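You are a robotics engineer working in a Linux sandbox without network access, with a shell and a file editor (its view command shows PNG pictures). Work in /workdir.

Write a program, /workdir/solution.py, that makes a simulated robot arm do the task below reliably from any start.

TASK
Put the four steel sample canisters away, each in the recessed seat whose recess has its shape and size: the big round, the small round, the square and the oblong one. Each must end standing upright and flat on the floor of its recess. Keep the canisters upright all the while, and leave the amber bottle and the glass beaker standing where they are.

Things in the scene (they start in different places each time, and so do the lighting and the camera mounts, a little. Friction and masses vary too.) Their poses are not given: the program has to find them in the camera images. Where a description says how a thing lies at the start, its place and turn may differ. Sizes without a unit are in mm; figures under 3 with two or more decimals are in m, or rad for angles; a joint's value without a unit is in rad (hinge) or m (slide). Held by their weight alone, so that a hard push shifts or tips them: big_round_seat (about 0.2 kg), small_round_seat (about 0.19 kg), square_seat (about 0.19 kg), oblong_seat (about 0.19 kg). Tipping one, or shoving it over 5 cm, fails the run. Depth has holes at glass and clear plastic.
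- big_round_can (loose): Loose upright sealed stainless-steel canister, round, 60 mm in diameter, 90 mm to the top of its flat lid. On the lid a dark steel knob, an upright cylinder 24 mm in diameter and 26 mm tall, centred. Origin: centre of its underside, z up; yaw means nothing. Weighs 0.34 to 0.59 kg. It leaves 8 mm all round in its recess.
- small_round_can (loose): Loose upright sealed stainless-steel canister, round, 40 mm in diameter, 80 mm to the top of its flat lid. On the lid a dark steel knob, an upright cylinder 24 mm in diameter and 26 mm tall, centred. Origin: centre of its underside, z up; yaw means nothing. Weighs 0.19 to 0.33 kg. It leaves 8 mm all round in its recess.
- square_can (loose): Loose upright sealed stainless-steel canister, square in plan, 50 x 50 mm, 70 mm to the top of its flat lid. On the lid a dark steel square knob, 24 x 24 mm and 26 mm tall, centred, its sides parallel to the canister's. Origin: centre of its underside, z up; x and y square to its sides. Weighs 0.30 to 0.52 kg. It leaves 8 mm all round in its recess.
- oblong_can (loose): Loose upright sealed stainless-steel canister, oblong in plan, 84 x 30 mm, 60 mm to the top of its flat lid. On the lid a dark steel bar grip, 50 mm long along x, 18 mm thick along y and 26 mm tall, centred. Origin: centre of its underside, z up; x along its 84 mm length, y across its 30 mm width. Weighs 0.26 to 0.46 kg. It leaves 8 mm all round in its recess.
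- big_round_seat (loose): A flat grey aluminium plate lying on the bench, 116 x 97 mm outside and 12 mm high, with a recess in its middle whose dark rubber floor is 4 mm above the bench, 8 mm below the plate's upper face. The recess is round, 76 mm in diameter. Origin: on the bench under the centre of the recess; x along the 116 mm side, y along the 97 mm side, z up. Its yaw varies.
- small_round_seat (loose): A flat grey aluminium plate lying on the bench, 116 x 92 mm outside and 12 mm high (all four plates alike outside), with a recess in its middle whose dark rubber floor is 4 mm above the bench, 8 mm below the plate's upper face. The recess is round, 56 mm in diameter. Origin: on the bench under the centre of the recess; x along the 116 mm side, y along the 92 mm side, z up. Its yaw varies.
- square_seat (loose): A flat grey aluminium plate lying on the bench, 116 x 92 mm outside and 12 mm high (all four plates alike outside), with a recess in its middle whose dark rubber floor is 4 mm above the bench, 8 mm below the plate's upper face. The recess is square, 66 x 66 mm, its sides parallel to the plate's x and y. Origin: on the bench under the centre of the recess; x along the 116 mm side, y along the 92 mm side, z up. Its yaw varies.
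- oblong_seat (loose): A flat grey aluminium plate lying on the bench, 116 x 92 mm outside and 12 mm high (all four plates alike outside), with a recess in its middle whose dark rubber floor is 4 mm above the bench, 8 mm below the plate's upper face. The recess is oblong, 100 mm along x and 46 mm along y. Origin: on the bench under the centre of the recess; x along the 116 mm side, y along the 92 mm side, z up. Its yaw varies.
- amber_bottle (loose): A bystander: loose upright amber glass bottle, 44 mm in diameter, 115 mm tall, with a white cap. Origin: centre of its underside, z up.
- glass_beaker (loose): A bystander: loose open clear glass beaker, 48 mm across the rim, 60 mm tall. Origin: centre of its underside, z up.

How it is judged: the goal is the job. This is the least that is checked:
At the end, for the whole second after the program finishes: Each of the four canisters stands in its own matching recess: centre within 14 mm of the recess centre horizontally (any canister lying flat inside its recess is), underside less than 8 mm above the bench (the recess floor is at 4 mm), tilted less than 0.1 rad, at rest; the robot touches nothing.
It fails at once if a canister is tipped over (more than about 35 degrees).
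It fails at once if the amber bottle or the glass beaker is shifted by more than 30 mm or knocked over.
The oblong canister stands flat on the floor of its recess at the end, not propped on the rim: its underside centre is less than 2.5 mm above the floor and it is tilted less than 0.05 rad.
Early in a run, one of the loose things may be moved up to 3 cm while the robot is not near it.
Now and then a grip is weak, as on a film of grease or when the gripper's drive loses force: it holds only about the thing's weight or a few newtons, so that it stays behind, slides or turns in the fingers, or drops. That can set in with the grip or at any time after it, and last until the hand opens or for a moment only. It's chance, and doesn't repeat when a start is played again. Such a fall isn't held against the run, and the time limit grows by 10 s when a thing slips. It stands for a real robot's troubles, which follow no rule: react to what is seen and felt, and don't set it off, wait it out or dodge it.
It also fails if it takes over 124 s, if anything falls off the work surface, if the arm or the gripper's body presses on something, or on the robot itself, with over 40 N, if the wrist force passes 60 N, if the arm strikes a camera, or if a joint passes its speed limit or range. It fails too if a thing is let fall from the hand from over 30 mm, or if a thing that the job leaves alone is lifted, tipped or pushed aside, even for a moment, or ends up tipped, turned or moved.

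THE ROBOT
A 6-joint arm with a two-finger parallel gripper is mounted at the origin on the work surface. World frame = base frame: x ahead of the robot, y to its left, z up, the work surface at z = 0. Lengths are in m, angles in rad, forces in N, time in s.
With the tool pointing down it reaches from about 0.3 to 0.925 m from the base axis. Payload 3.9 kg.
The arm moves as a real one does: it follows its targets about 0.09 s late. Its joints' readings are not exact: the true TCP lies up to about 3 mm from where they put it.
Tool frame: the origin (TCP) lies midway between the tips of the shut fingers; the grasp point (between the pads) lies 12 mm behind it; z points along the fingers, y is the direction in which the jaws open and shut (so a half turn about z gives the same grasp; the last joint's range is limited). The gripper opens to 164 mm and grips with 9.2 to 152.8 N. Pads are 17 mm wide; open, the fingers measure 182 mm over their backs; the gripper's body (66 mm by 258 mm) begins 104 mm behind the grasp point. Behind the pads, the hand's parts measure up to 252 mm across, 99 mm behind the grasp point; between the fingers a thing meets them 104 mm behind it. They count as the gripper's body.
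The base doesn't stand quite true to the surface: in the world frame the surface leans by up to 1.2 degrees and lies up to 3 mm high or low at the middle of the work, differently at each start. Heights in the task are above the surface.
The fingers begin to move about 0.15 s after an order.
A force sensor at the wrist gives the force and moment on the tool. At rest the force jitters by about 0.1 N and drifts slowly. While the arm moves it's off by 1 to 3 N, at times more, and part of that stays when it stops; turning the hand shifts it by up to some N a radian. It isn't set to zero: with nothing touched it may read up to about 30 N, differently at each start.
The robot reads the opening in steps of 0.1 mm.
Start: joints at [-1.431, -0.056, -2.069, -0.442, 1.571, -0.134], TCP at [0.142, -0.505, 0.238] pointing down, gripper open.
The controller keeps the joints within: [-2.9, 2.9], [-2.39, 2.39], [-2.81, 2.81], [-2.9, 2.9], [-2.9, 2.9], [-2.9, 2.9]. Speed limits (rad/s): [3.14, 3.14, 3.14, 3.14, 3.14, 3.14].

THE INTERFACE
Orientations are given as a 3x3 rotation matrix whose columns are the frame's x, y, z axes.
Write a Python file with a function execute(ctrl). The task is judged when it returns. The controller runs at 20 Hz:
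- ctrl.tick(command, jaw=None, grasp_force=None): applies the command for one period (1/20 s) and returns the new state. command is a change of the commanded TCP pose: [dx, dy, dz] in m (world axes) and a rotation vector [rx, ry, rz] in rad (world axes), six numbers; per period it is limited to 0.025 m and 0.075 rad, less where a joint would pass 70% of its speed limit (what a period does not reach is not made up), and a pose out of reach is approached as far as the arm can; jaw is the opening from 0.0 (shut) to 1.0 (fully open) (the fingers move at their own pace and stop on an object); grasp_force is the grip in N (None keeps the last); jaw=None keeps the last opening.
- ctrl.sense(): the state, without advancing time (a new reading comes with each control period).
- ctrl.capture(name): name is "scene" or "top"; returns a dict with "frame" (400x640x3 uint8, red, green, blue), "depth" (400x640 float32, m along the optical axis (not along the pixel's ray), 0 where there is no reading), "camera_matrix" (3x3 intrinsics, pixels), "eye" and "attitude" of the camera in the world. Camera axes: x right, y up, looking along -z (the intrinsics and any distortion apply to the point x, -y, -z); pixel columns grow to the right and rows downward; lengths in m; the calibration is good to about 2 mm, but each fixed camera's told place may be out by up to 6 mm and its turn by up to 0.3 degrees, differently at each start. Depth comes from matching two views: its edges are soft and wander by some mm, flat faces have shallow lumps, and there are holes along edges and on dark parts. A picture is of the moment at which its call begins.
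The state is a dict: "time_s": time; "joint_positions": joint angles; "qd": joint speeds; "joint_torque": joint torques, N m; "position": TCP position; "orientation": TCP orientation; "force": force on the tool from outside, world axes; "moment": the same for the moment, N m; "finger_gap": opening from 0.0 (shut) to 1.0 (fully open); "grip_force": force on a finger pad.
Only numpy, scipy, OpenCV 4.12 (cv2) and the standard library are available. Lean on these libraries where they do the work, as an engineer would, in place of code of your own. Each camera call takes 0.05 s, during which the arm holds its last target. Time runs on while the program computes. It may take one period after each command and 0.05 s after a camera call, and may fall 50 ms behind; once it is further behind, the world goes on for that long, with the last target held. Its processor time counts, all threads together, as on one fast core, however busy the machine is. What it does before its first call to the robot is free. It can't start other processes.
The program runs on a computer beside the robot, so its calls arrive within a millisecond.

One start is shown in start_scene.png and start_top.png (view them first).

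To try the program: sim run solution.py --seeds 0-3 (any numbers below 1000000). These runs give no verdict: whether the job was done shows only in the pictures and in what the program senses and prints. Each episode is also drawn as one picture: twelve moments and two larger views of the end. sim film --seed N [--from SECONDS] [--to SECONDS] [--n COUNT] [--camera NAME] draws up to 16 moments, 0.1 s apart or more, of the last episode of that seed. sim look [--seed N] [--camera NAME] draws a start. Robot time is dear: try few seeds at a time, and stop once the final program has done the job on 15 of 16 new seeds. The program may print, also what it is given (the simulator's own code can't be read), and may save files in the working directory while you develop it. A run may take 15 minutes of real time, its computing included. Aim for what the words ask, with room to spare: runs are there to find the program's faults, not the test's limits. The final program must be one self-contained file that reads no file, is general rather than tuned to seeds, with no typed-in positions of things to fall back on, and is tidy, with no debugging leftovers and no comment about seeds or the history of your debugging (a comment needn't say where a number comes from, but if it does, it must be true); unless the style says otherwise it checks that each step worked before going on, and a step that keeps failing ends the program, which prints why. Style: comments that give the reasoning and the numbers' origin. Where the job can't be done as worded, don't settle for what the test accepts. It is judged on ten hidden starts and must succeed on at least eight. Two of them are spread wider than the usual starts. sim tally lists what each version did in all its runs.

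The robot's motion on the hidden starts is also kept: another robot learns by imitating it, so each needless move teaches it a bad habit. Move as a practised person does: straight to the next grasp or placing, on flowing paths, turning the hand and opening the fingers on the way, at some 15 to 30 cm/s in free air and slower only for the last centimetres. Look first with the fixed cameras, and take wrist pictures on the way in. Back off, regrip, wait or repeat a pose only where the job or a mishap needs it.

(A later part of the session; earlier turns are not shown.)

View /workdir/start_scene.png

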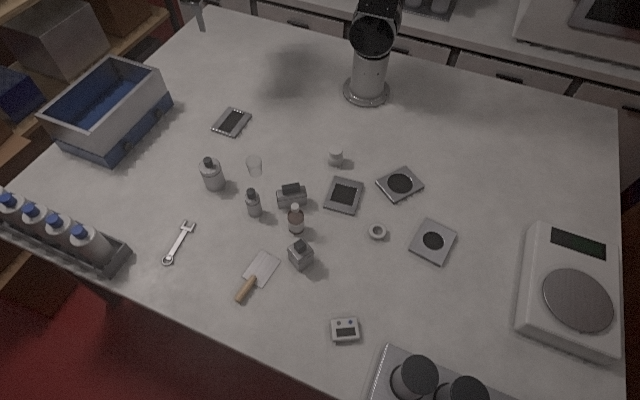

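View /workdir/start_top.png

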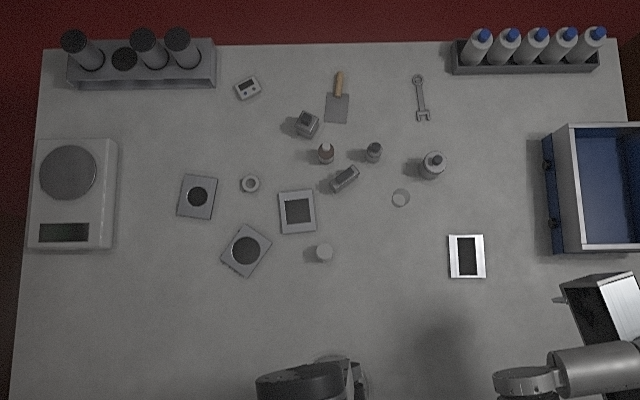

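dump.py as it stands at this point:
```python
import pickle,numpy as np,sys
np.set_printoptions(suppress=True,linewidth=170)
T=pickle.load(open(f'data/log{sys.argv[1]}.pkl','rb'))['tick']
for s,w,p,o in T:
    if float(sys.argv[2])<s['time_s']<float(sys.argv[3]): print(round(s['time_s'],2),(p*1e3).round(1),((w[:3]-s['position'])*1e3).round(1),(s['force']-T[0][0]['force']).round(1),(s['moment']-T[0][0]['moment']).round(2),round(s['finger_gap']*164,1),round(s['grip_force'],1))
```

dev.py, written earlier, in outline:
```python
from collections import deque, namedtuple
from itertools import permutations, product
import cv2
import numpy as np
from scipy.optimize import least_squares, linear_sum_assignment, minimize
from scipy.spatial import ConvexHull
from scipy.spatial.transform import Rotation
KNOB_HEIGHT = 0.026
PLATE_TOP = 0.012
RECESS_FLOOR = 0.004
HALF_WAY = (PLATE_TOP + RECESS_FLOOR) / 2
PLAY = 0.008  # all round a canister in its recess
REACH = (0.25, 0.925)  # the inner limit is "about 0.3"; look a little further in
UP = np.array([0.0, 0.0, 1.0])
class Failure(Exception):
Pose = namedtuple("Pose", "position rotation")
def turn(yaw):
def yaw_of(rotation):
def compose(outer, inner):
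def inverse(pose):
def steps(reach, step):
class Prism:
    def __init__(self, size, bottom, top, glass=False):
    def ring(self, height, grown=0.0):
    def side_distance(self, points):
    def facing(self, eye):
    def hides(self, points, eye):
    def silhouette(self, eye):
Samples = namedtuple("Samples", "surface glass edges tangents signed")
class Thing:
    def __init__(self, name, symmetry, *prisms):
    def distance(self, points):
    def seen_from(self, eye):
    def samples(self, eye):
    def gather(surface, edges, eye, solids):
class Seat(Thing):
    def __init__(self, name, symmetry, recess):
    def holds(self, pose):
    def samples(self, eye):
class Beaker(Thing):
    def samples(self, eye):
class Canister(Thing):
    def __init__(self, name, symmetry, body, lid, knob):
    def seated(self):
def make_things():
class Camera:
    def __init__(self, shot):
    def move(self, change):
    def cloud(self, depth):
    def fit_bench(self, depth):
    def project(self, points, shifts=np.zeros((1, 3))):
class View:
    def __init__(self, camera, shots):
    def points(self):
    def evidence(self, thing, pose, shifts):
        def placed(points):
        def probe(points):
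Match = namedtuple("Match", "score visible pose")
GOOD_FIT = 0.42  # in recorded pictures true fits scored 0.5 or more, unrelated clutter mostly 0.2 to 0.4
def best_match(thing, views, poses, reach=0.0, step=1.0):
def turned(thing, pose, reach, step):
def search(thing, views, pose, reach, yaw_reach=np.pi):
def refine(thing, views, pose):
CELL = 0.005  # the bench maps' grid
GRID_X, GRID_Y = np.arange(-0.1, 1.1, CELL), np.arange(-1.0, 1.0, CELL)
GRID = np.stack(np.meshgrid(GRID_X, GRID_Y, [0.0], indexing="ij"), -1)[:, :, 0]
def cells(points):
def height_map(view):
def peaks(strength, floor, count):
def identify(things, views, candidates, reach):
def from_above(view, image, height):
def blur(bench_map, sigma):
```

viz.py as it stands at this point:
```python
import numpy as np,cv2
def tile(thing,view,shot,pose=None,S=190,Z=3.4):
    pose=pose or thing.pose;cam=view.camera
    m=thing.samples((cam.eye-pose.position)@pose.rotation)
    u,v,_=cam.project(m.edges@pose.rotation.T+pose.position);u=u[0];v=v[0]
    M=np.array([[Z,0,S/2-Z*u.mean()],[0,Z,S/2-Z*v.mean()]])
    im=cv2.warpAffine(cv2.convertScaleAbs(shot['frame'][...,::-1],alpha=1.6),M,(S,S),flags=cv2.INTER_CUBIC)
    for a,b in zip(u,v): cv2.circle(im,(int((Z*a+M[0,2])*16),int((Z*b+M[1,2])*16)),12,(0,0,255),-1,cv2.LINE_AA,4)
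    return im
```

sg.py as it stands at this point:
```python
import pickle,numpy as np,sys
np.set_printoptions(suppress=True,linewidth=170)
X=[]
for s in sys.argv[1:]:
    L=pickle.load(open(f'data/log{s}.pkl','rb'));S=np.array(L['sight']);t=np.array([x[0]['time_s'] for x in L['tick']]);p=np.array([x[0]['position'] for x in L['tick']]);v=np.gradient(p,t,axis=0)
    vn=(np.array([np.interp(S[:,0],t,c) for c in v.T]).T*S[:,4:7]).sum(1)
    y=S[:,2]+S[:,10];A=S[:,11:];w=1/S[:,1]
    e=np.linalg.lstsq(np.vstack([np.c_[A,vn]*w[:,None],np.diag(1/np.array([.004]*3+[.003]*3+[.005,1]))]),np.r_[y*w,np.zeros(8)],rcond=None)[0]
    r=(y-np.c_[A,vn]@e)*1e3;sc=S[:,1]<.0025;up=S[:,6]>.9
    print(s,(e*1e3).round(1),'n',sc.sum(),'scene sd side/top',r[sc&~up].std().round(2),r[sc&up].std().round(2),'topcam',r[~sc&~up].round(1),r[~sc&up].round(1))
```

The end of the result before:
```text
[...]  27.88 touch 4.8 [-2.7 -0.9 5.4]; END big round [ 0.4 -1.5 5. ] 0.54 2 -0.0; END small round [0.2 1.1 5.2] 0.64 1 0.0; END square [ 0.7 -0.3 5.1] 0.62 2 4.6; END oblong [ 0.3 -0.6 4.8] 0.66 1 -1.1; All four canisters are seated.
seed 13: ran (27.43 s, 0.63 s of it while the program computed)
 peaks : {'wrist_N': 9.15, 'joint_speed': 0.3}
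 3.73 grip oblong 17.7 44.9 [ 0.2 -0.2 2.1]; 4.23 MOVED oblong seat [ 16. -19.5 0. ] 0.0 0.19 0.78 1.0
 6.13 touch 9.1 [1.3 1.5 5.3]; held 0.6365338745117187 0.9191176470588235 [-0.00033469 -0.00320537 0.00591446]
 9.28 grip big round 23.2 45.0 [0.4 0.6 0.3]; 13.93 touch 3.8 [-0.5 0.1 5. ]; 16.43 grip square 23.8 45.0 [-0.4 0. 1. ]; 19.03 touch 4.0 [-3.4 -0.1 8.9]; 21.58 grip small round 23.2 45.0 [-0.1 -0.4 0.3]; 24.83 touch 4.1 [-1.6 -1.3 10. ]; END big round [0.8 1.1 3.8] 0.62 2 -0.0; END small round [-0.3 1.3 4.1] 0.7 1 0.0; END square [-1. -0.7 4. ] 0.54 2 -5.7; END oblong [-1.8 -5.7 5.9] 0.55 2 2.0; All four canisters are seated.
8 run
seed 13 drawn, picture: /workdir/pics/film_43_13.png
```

```bash
cd /workdir; python3 dump.py 13 3.6 6.9; cat > held.py <<'E'
from dev import *
import sys
from viz import tile
def mk(shot,eye,axes):
    c=Camera.__new__(Camera);c.matrix=shot['camera_matrix'];c.eye=eye;c.axes=axes;return View(c,[shot])
cans={c.name:c for c in make_things()[0]}
if __name__=='__main__':
  T=[]
  for s in range(14):
    L=pickle.load(open(f'data/log{s}.pkl','rb'));R=collections.defaultdict(list)
    for t,n,shot,eye,axes,p,Rm,g,seat in L['held']:
        v=mk(shot,eye,axes);h=Pose(p,Rm);c=cans[n];m=refine(c,[v],search(c,[v],compose(h,Pose(*g)),.008,0).pose)
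        if m.visible>.75:
            q=compose(inverse(h),m.pose);R[n].append([*q.position[:2]*1e3,np.degrees(yaw_of(q.rotation))])
        if s==13 and t<7 or s==5 and t>24.5: T.append(tile(c,v,shot,compose(h,Pose(*g)),380,6))
    print(s,*[f'{n[:5]} {len(r)} {np.mean(r,0).round(1)}±{np.std(r,0)[:2].round(1)}' for n,r in sorted(R.items())])
  T+=[T[0]*0]*10;cv2.imwrite('pics/a.png',np.vstack([np.hstack(T[:5]),np.hstack(T[5:10])]))
E
python3 held.py
```

View /workdir/pics/a.png

View /workdir/pics/film_43_13.png

```text
3.63 [ 529.4 -354.5   63.5] [-0.3  0.4 -0.5] [ 1.5  0.7 -0.3] [ 0.06 -0.1  -0.33] 18.6 0.1
3.68 [ 529.2 -354.6   63.4] [-0.2  0.5 -0.4] [ 1. -0.  2.] [-0.03  0.08 -0.34] 17.7 44.9
3.73 [ 529.2 -354.6   63.4] [-0.2  0.5 -0.4] [ 0.5 -0.2  2.2] [-0.09  0.07 -0.31] 17.7 44.9
3.78 [ 529.2 -354.5   63.4] [-0.2  0.5 -0.3] [ 1.1 -0.2  2.6] [-0.17 -0.03 -0.33] 17.7 44.9
3.83 [ 529.2 -354.6   63.4] [-0.2  0.5  0.1] [ 0.9 -0.4  2.7] [-0.14 -0.03 -0.32] 17.7 44.9
3.88 [ 529.1 -354.5   63.4] [-0.1  0.5  1.2] [ 0.9 -0.8 -1.1] [-0.23 -0.05 -0.32] 17.7 44.9
3.93 [ 528.6 -354.1   63.5] [0.4 0.  3.1] [ 0.  -0.3 -4.4] [-0.09  0.03 -0.32] 17.7 44.9
3.98 [ 527.9 -353.5   64.2] [ 1.2 -0.6  5.4] [ 0.5 -0.6 -4.3] [-0.09  0.02 -0.33] 17.7 44.9
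4.03 [ 527.3 -353.    66. ] [ 1.8 -1.1  7.5] [-0.9 -0.1 -5.8] [-0.01  0.12 -0.31] 17.7 44.9
4.08 [ 527.3 -353.    69.4] [ 1.8 -1.   8.7] [-0.5 -0.3 -6. ] [-0.06  0.11 -0.32] 17.7 44.9
4.13 [ 527.7 -353.3   74. ] [ 1.8 -0.8  8.9] [ 0.3 -0.2 -5.2] [-0.07  0.08 -0.33] 17.7 44.9
4.18 [ 528.4 -353.6   79.2] [ 2.3 -0.3  8.3] [-0.1  0.4 -4.9] [-0.09  0.12 -0.33] 17.7 44.9
4.23 [ 529.7 -353.8   84.3] [6.2 0.3 8.6] [-2.8  0.1 -4.3] [-0.12  0.4  -0.34] 17.7 44.9
4.33 [ 535.9 -353.7   93.2] [9.4 1.5 3.6] [-3.2 -0.8 -2.7] [-0.28  0.54 -0.37] 17.7 44.9
4.38 [ 541.  -352.9   95.8] [12.9  2.3  2.1] [-3.2 -0.7 -4. ] [-0.11  0.47 -0.38] 17.7 44.9
4.43 [ 548.9 -351.9   98.1] [14.7  3.5  0.2] [-0.6 -2.1 -1.6] [-0.17  0.27 -0.39] 17.7 44.9
4.48 [ 558.  -350.2   99.5] [15.6  5.  -1.2] [-0.9 -2.5 -3. ] [-0.23  0.16 -0.41] 17.7 44.9
4.53 [ 567.6 -347.5   99.9] [15.6  6.5 -1.7] [-0.1 -1.2 -3.1] [-0.23  0.09 -0.44] 17.7 44.9
4.58 [ 577.2 -343.9   99.9] [15.   7.9 -1.7] [ 0.2 -2.4 -2.5] [-0.23  0.05 -0.47] 17.7 44.9
4.63 [ 586.5 -339.4   99.7] [14.   9.1 -1.6] [ 1.5 -0.4 -4.6] [-0.23  0.02 -0.5 ] 17.7 44.9
4.68 [ 595.2 -334.1   99.5] [13.  10.1 -1.5] [ 0.8 -1.1 -4.4] [-0.21  0.01 -0.53] 17.7 44.9
4.73 [ 603.3 -328.1   99.4] [11.9 11.  -1.4] [ 0.3 -2.7 -5.2] [-0.2   0.01 -0.55] 17.7 44.9
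4.78 [ 610.8 -321.4   99.3] [13.7 15.4 -1.3] [-2.1 -3.3 -3.4] [-0.51  0.27 -0.6 ] 17.7 44.9
4.88 [ 623.9 -307.2   99.8] [ 9.1 12.6 -1.3] [-1.4 -2.2 -4.1] [-0.43  0.31 -0.64] 17.7 44.9
4.93 [ 629.  -300.5   99.7] [ 9.1 14.2 -1.3] [-1.3 -2.6 -4.2] [-0.48  0.23 -0.65] 17.7 44.9
4.98 [ 634.7 -291.9   99.7] [ 8.1 14.2 -1.3] [-0.4 -1.4 -3.6] [-0.19  0.08 -0.67] 17.7 44.9
5.03 [ 639.8 -283.3   99.6] [ 7.5 14.3 -1.4] [-0.1 -0.8 -4. ] [-0.18  0.09 -0.71] 17.7 44.9
5.08 [ 644.6 -274.6   99.5] [ 7.1 14.4 -1.4] [ 0.5 -1.7 -4.3] [-0.21  0.11 -0.73] 17.7 44.9
5.13 [ 649.1 -265.8   99.4] [ 6.9 14.5 -1.4] [ 1.2 -0.8 -4.3] [-0.21  0.14 -0.73] 17.7 44.9
5.18 [ 653.5 -256.9   99.3] [ 6.8 14.6 -1.4] [ 1.3  1.  -2.8] [-0.22  0.14 -0.75] 17.7 44.9
5.23 [ 657.8 -248.    99.2] [ 6.9 14.5 -1.3] [ 0.8  0.8 -4.2] [-0.22  0.16 -0.76] 17.7 44.9
5.28 [ 662.1 -239.1   99.1] [ 7.  14.3 -1.3] [ 0.2  1.2 -4.4] [-0.22  0.17 -0.77] 17.7 44.9
5.33 [ 666.5 -230.4   99. ] [ 7.1 13.7 -1.5] [ 0.3 -0.9 -3.2] [-0.21  0.16 -0.78] 17.7 44.9
5.38 [ 671.  -221.9   98.8] [ 6.8 12.7 -2. ] [ 0.7 -1.2 -3.1] [-0.16  0.14 -0.77] 17.7 44.9
5.43 [ 675.4 -214.    98.4] [ 6.  10.8 -2.9] [-0.9  1.8 -3.5] [-0.11  0.09 -0.78] 17.7 44.9
5.48 [ 679.3 -207.1   97.6] [ 4.8  8.4 -4. ] [ 0.4  3.7 -3.2] [ 0.22  0.05 -0.77] 17.7 45.0
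5.53 [ 682.4 -201.5   96. ] [ 3.5  5.6 -4.9] [ 0.6  1.3 -1.7] [-0.1   0.12 -0.77] 17.8 37.5
5.58 [ 684.6 -197.4   93.6] [ 2.3  3.  -5.5] [ 1.1  2.3 -3.3] [-0.07  0.08 -0.76] 17.7 45.0
5.63 [ 686.1 -195.1   90.9] [ 1.1  1.2 -5.8] [-0.2  2.2 -4.3] [-0.07  0.1  -0.78] 17.7 45.0
5.68 [ 687.3 -194.2   88.2] [-0.   0.3 -5.8] [ 0.4  0.5 -4.7] [-0.17  0.08 -0.79] 17.7 45.0
5.73 [ 688.1 -194.    85.7] [-0.8  0.2 -5.6] [ 1.2 -0.3 -4.2] [-0.27  0.06 -0.79] 17.7 45.0
5.78 [ 688.1 -194.    83. ] [-0.8  0.2 -4.8] [ 1.2  0.1 -4.8] [-0.36  0.14 -0.78] 17.7 45.0
5.83 [ 687.9 -194.    80.5] [-0.6  0.1 -3.8] [ 0.1  0.6 -4.2] [-0.3   0.17 -0.78] 17.7 45.0
5.88 [ 687.7 -194.    78.4] [-0.4  0.1 -3.1] [ 0.3  0.2 -3.8] [-0.29  0.18 -0.78] 17.7 45.0
5.93 [ 687.7 -194.    76.7] [-0.3  0.1 -2.7] [ 0.5  0.2 -3.6] [-0.31  0.16 -0.79] 17.7 45.0
5.98 [ 687.6 -194.    75.4] [-0.3  0.1 -2.5] [ 0.3  0.5 -3.4] [-0.29  0.15 -0.79] 17.7 45.0
6.03 [ 687.6 -194.    74.1] [-0.3  0.1 -2.4] [ 0.6  0.2 -3.6] [-0.31  0.16 -0.78] 17.7 45.0
6.08 [ 687.6 -194.    72.9] [-0.3  0.1 -2.2] [ 0.6  0.1 -3.9] [-0.31  0.17 -0.79] 17.7 45.0
6.13 [ 687.9 -194.1   72.1] [-0.5  0.2 -2.3] [1.8 1.6 1.2] [ 0.14  0.16 -0.83] 17.7 45.0
6.18 [ 688.3 -194.2   71.9] [-0.4  0.1  0.2] [0.8 2.8 3.6] [ 0.57  0.56 -0.9 ] 17.7 45.0
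6.28 [ 689.7 -195.5   72. ] [-0.4  0.1  0.2] [-0.9  2.   1.4] [ 0.29  0.85 -0.88] 17.7 45.0
6.38 [ 689.3 -195.3   72.1] [-0.5  0.3  0.1] [-0.1  1.2  0.9] [ 0.11  0.55 -0.86] 17.7 45.0
6.43 [ 689.2 -195.3   72.3] [-0.7  0.5 -0. ] [0.6 0.3 0.3] [-0.28  0.16 -0.77] 20.9 0.0
6.48 [ 689.  -195.2   72.4] [-0.7  0.7 -0.1] [0.6 0.3 0.3] [-0.27  0.16 -0.78] 27.0 0.0
6.53 [ 688.7 -195.1   72.4] [-0.6  0.8 -0.1] [0.9 0.  0.1] [-0.29  0.15 -0.78] 33.9 0.0
6.58 [ 688.3 -195.    72.5] [-0.4  0.8  0.6] [ 0.5 -0.  -0.1] [-0.31  0.17 -0.79] 39.1 0.0
6.63 [ 688.  -194.8   72.9] [-0.1  0.7  1.9] [ 0.2 -0.2 -0.6] [-0.31  0.17 -0.79] 41.0 0.0
6.68 [ 687.5 -194.7   73.8] [0.4 0.5 4.1] [ 0.2 -0.7 -0.9] [-0.33  0.11 -0.79] 44.7 0.0
6.73 [ 686.7 -194.3   75.5] [1.2 0.2 7.2] [-0.3 -0.6 -2.3] [-0.31  0.19 -0.77] 46.8 0.0
6.78 [ 686.4 -194.2   79. ] [ 1.3 -0.   9.8] [ 1.1 -0.6 -2.1] [-0.32  0.16 -0.78] 47.6 0.0
6.83 [ 686.4 -194.2   84.5] [ 0.1 -0.4 11. ] [ 1.1 -1.  -0.7] [-0.35  0.1  -0.79] 47.9 0.0
6.88 [ 686.1 -194.1   91.1] [-2.7 -1.2 10.7] [ 0.6  0.4 -1. ] [-0.25  0.01 -0.77] 47.9 0.0
0 big r 2 [-3.5 -0.5 -0. ]±[0. 0.] oblon 7 [-0.6 -0.4  0.7]±[1.4 1.4] small 2 [ 0.9 -0.1 -0. ]±[0. 2.] squar 2 [-1.2 -1.9 -1.4]±[0.8 1.3]
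1 big r 3 [ 0.5 -0.5 -0. ]±[1.  1.1] oblon 3 [-3.   0.7 -2.7]±[0.5 0.2] small 2 [ 2.3 -1.6  0. ]±[0.1 2.1] squar 4 [-0.9 -1.9 -1.6]±[0.7 1.3]
2 big r 8 [-2.4 -1.1  0. ]±[1.1 2.2] oblon 4 [-2.4 -0.4 -2.1]±[1.7 0.6] small 5 [-0.7 -1.3 -0. ]±[1.  0.7] squar 2 [ 2.9 -1.3 -1.3]±[1.1 0. ]
3 big r 6 [ 1.8 -1.5 -0. ]±[0.9 1.1] oblon 2 [2.  0.3 1.4]±[0.5 0.7] small 3 [-1.2 -1.3 -0. ]±[0.9 0.8] squar 4 [ 1.9  1.5 -0.9]±[0.6 0.7]
4 big r 4 [ 1.6 -1.5  0. ]±[0.4 0.8] oblon 2 [ 1.7  0.1 -0.4]±[0.7 0.5] small 5 [-3.2  0.6 -0. ]±[0.5 0.9] squar 3 [ 0.1 -1.7  0.6]±[0.5 2. ]
5 big r 3 [-0.5 -1.2 -0. ]±[0.3 0.3] oblon 5 [-0.4 -1.   0.7]±[0.5 0.8] small 1 [-0.7 -1.2  0. ]±[0. 0.] squar 3 [0.1 1.9 3.2]±[1.3 0.1]
6 big r 5 [ 1.8  1.  -0. ]±[0.6 1.2] small 4 [ 0.4 -1.3 -0. ]±[0.7 1. ] squar 2 [0.  0.3 0.4]±[0.8 1.1]
7 big r 5 [-0.7 -0.8 -0. ]±[1.3 0.9] small 2 [ 1.1 -2.   0. ]±[0.2 1.1] squar 3 [ 0.7 -0.5 -0.7]±[0.5 0.4]
8 big r 2 [-1.6  0.2  0. ]±[0.7 1.7] oblon 5 [-0.5 -0.9  0.9]±[1.4 1.8] small 1 [1.6 1.3 0. ]±[0. 0.] squar 6 [ 0.   1.4 -0.9]±[0.7 1. ]
9 big r 5 [-1.8 -0.4 -0. ]±[1.  1.4] oblon 1 [0.  0.  2.9]±[0. 0.] small 2 [-0.4 -1.6 -0. ]±[0.1 0.2] squar 4 [ 0.1 -1.5  1.9]±[0.8 0.4]
10 big r 1 [-0.6  1.4 -0. ]±[0. 0.] oblon 8 [ 1.6  0.8 -0.3]±[1.6 1.5] small 4 [ 0.8  0.1 -0. ]±[0.5 0.8] squar 4 [0.5 0.2 3.4]±[0.8 0.5]
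11 big r 2 [-4.7  0.1  0. ]±[2.  0.3] oblon 3 [-0.1  1.1  0.5]±[1.8 1.2] small 5 [-2.3 -1.5  0. ]±[1.1 0.4] squar 5 [-0.8 -0.9 -2.4]±[2.  1.1]
12 big r 3 [-1.2 -0.1 -0. ]±[0.8 0.7] oblon 6 [ 0.7 -0.2 -1.1]±[1.2 1. ] small 5 [-2.4 -0.1  0. ]±[1.2 1.4] squar 2 [ 1.4 -0.4  2.9]±[0.2 1. ]
13 big r 6 [ 1.8  0.6 -0. ]±[0.4 0.6] oblon 2 [-0.3 -0.6 -2.4]±[1.8 0.1] small 3 [ 0.2  0.3 -0. ]±[0.2 0.5] squar 2 [0.1 1.4 2.9]±[2.4 1.1]
```

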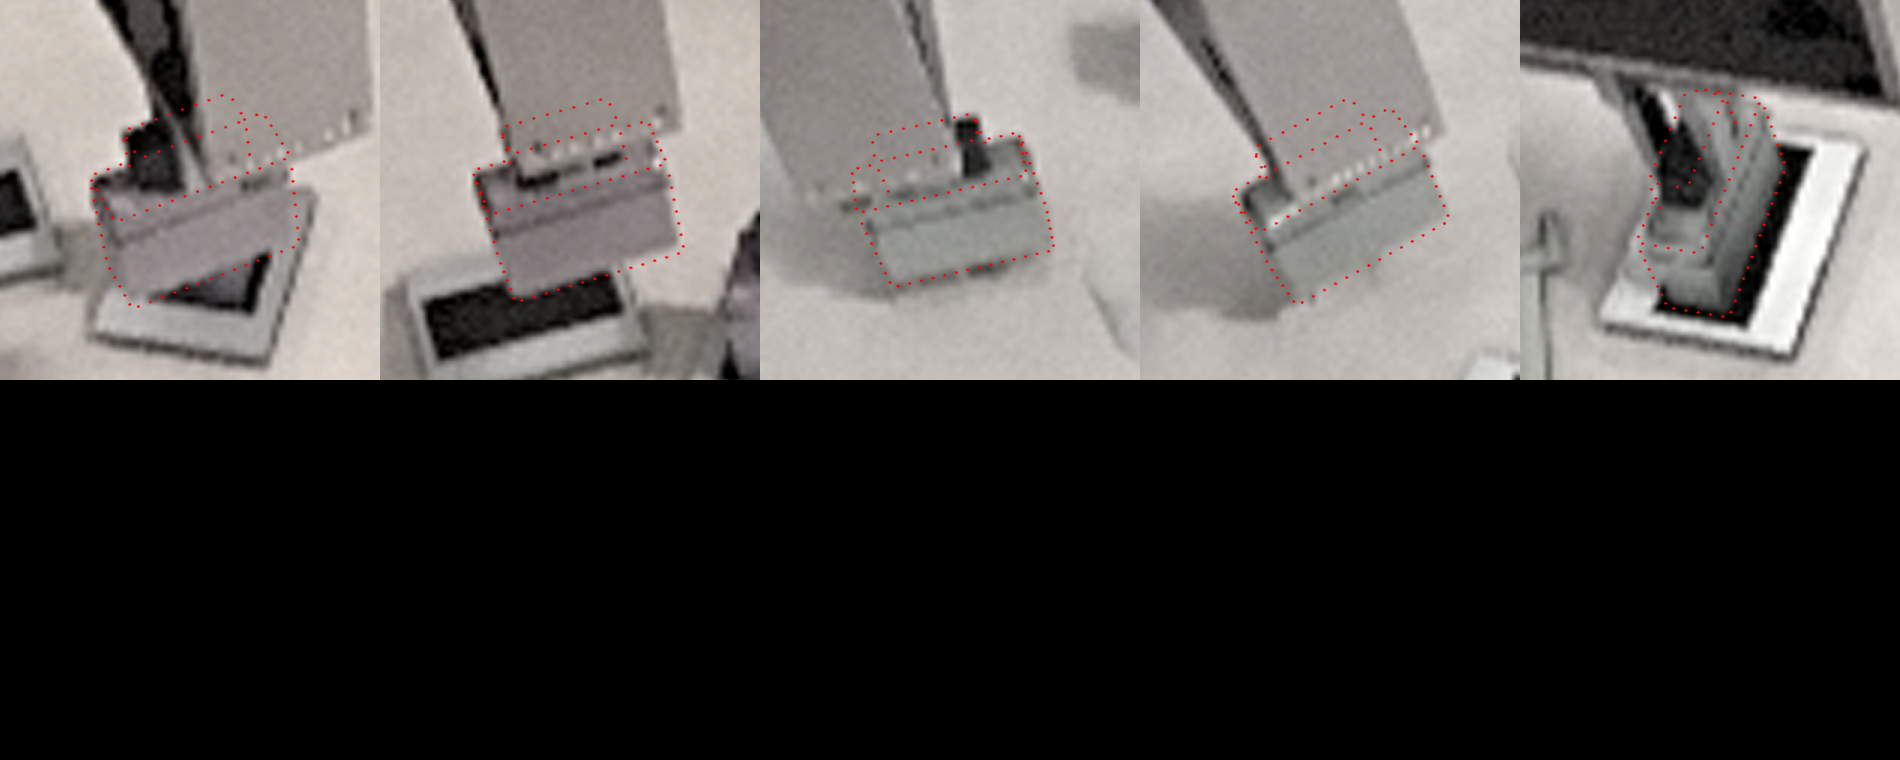

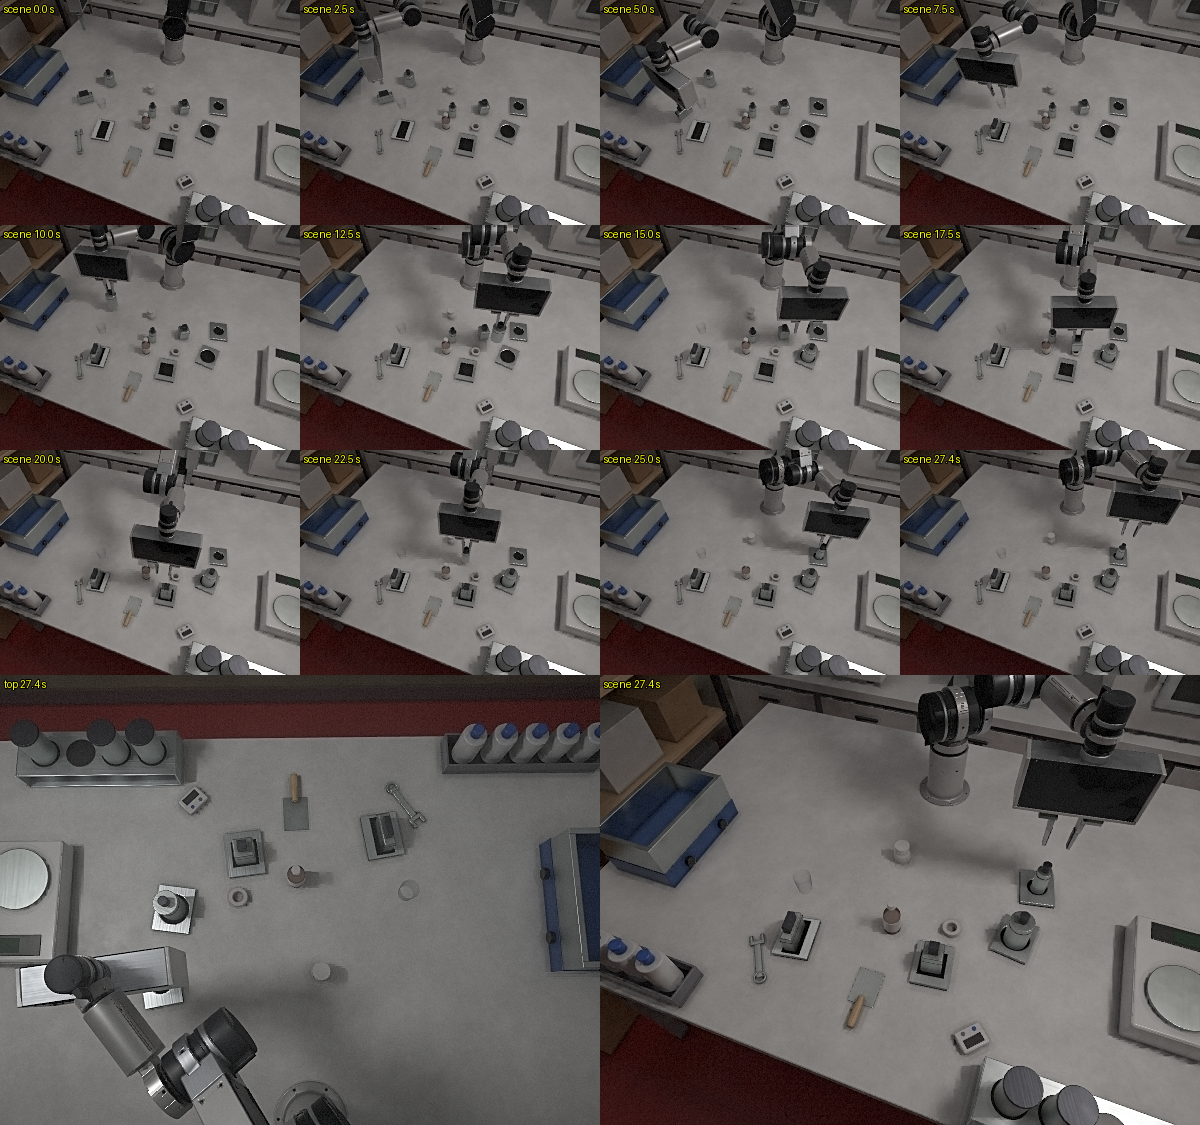

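```bash
cd /workdir; cat > weak.py <<'E'
import pickle,numpy as np,sys
for s in sys.argv[1:]:
    L=pickle.load(open(f'data/log{s}.pkl','rb'));T=L['tick'];on=False;o=[]
    for st,w,p,op in T:
        if op>0: on=False
        elif st['grip_force']>43: on=True
        elif on: o.append((round(st['time_s'],2),round(st['grip_force'],1),round(st['finger_gap']*164,1)))
    t=np.array([x[0]['time_s'] for x in T]);dt=np.diff(t)
    print(s,o[:14],'late',[(float(round(a,1)),float(round(b,2))) for a,b in zip(t,dt) if min(abs(b-.05),abs(b-.1))>.004],'searches',len(L.get('track',[])))
E
python3 weak.py $(seq 0 13); python3 sg.py $(seq 4 13) | cut -c1-170
```

```text
0 [] late [] searches 19
1 [] late [] searches 43
2 [] late [] searches 62
3 [] late [] searches 38
4 [] late [] searches 22
5 [] late [] searches 24
6 [] late [] searches 36
7 [] late [] searches 17
8 [] late [] searches 8
9 [] late [] searches 12
10 [] late [] searches 26
11 [] late [] searches 21
12 [] late [] searches 28
13 [(5.53, 37.5, 17.8)] late [] searches 19
4 [-1.1 -0.7  2.1 -0.3  1.1  0.1 -7.4 -0.9] n 65 scene sd side/top 0.37 0.38 topcam [-0.3 -0.5  5.7  1.9  1.   4.3 -0.3  0.5] [1.2 0.4 0.7 0.4 0.7 0.2 0.1 1.5 1.6]
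5 [ 1.7 -1.9  1.7 -1.3  0.4  0.4  1.6 -0.6] n 65 scene sd side/top 0.61 0.4 topcam [-1.5  0.5  1.1 -1.  -0. ] [ 0.3  0.9 -0.1 -0.5  0.9  0.1 -0.2  0.7]
6 [ 2.  -0.9  2.6 -0.2 -2.9  0.4 -2.8  0.2] n 53 scene sd side/top 0.32 0.37 topcam [-3.2 -2.1  3.5  2.   2.9  2.6 -1.4] [3.2 1.  1.8 1.3 1.3 1.5 1.6 0.5 1.7 1.7]
7 [-0.6 -1.9  0.9  0.7  1.9 -4.9  0.5  0.4] n 61 scene sd side/top 0.53 0.45 topcam [ 2.3 -3.5 -1.3 -2.6  2.9] [-0.1 -1.  -0.4  0.4  0.3 -0.4  0. ]
8 [ 3.2 -1.7 -0.6 -4.  -4.  -4.2 -0.6 -0.5] n 93 scene sd side/top 0.71 0.5 topcam [-0.8 -4.8  5.2  5.4  4.4  4.3 -2.4 -4.5] [-0.7 -1.5 -0.4 -0.5 -0.7 -0.2 -1.6 -1.1  0.1
9 [-3.2 -2.4  1.6  3.4 -2.  -3.2  1.2 -0.5] n 72 scene sd side/top 0.53 0.4 topcam [-1.1  1.8  2.2] [-0.6  0.7  0.1 -1.5 -0.   0.6  1.2  0.1 -0.4]
10 [-0.2 -0.2  1.9  1.5 -3.8 -3.3 -2.   0.3] n 65 scene sd side/top 0.56 0.67 topcam [-2.7 -4.1  4.2  0.7  0.6] [2.2 1.5 1.9 0.9 0.8 3.  1.6 0.3 1.3 1.5]
11 [-2.7 -3.8  0.1 -1.5 -0.6 -0.6 -1.2 -0.8] n 67 scene sd side/top 0.47 0.53 topcam [-0.6 -2.3 -1.5] [ 0.1  0.4 -0.3 -0.4  1.3 -0.8  0.1 -0.4]
12 [-0.3 -1.8 -2.8 -1.7 -3.7 -4.1  0.7 -0.1] n 74 scene sd side/top 0.57 0.51 topcam [ 2.6  0.1  3.2  3.6  1.5  4.5  1.4 -0.1  1.4  0.5] [-1.1  0.1 -0.1 -1.9 -0.8  1.2 -1
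13 [-5.2 -2.5  0.9 -1.1 -3.9 -3.6 -0.3 -0.6] n 55 scene sd side/top 0.65 0.47 topcam [0.8 0.3 4.  4.  3.9 1.7] [ 0.3  0.4  0.2 -0.7 -0.  -0.3  0.2 -0.   0.5  0.6]
```

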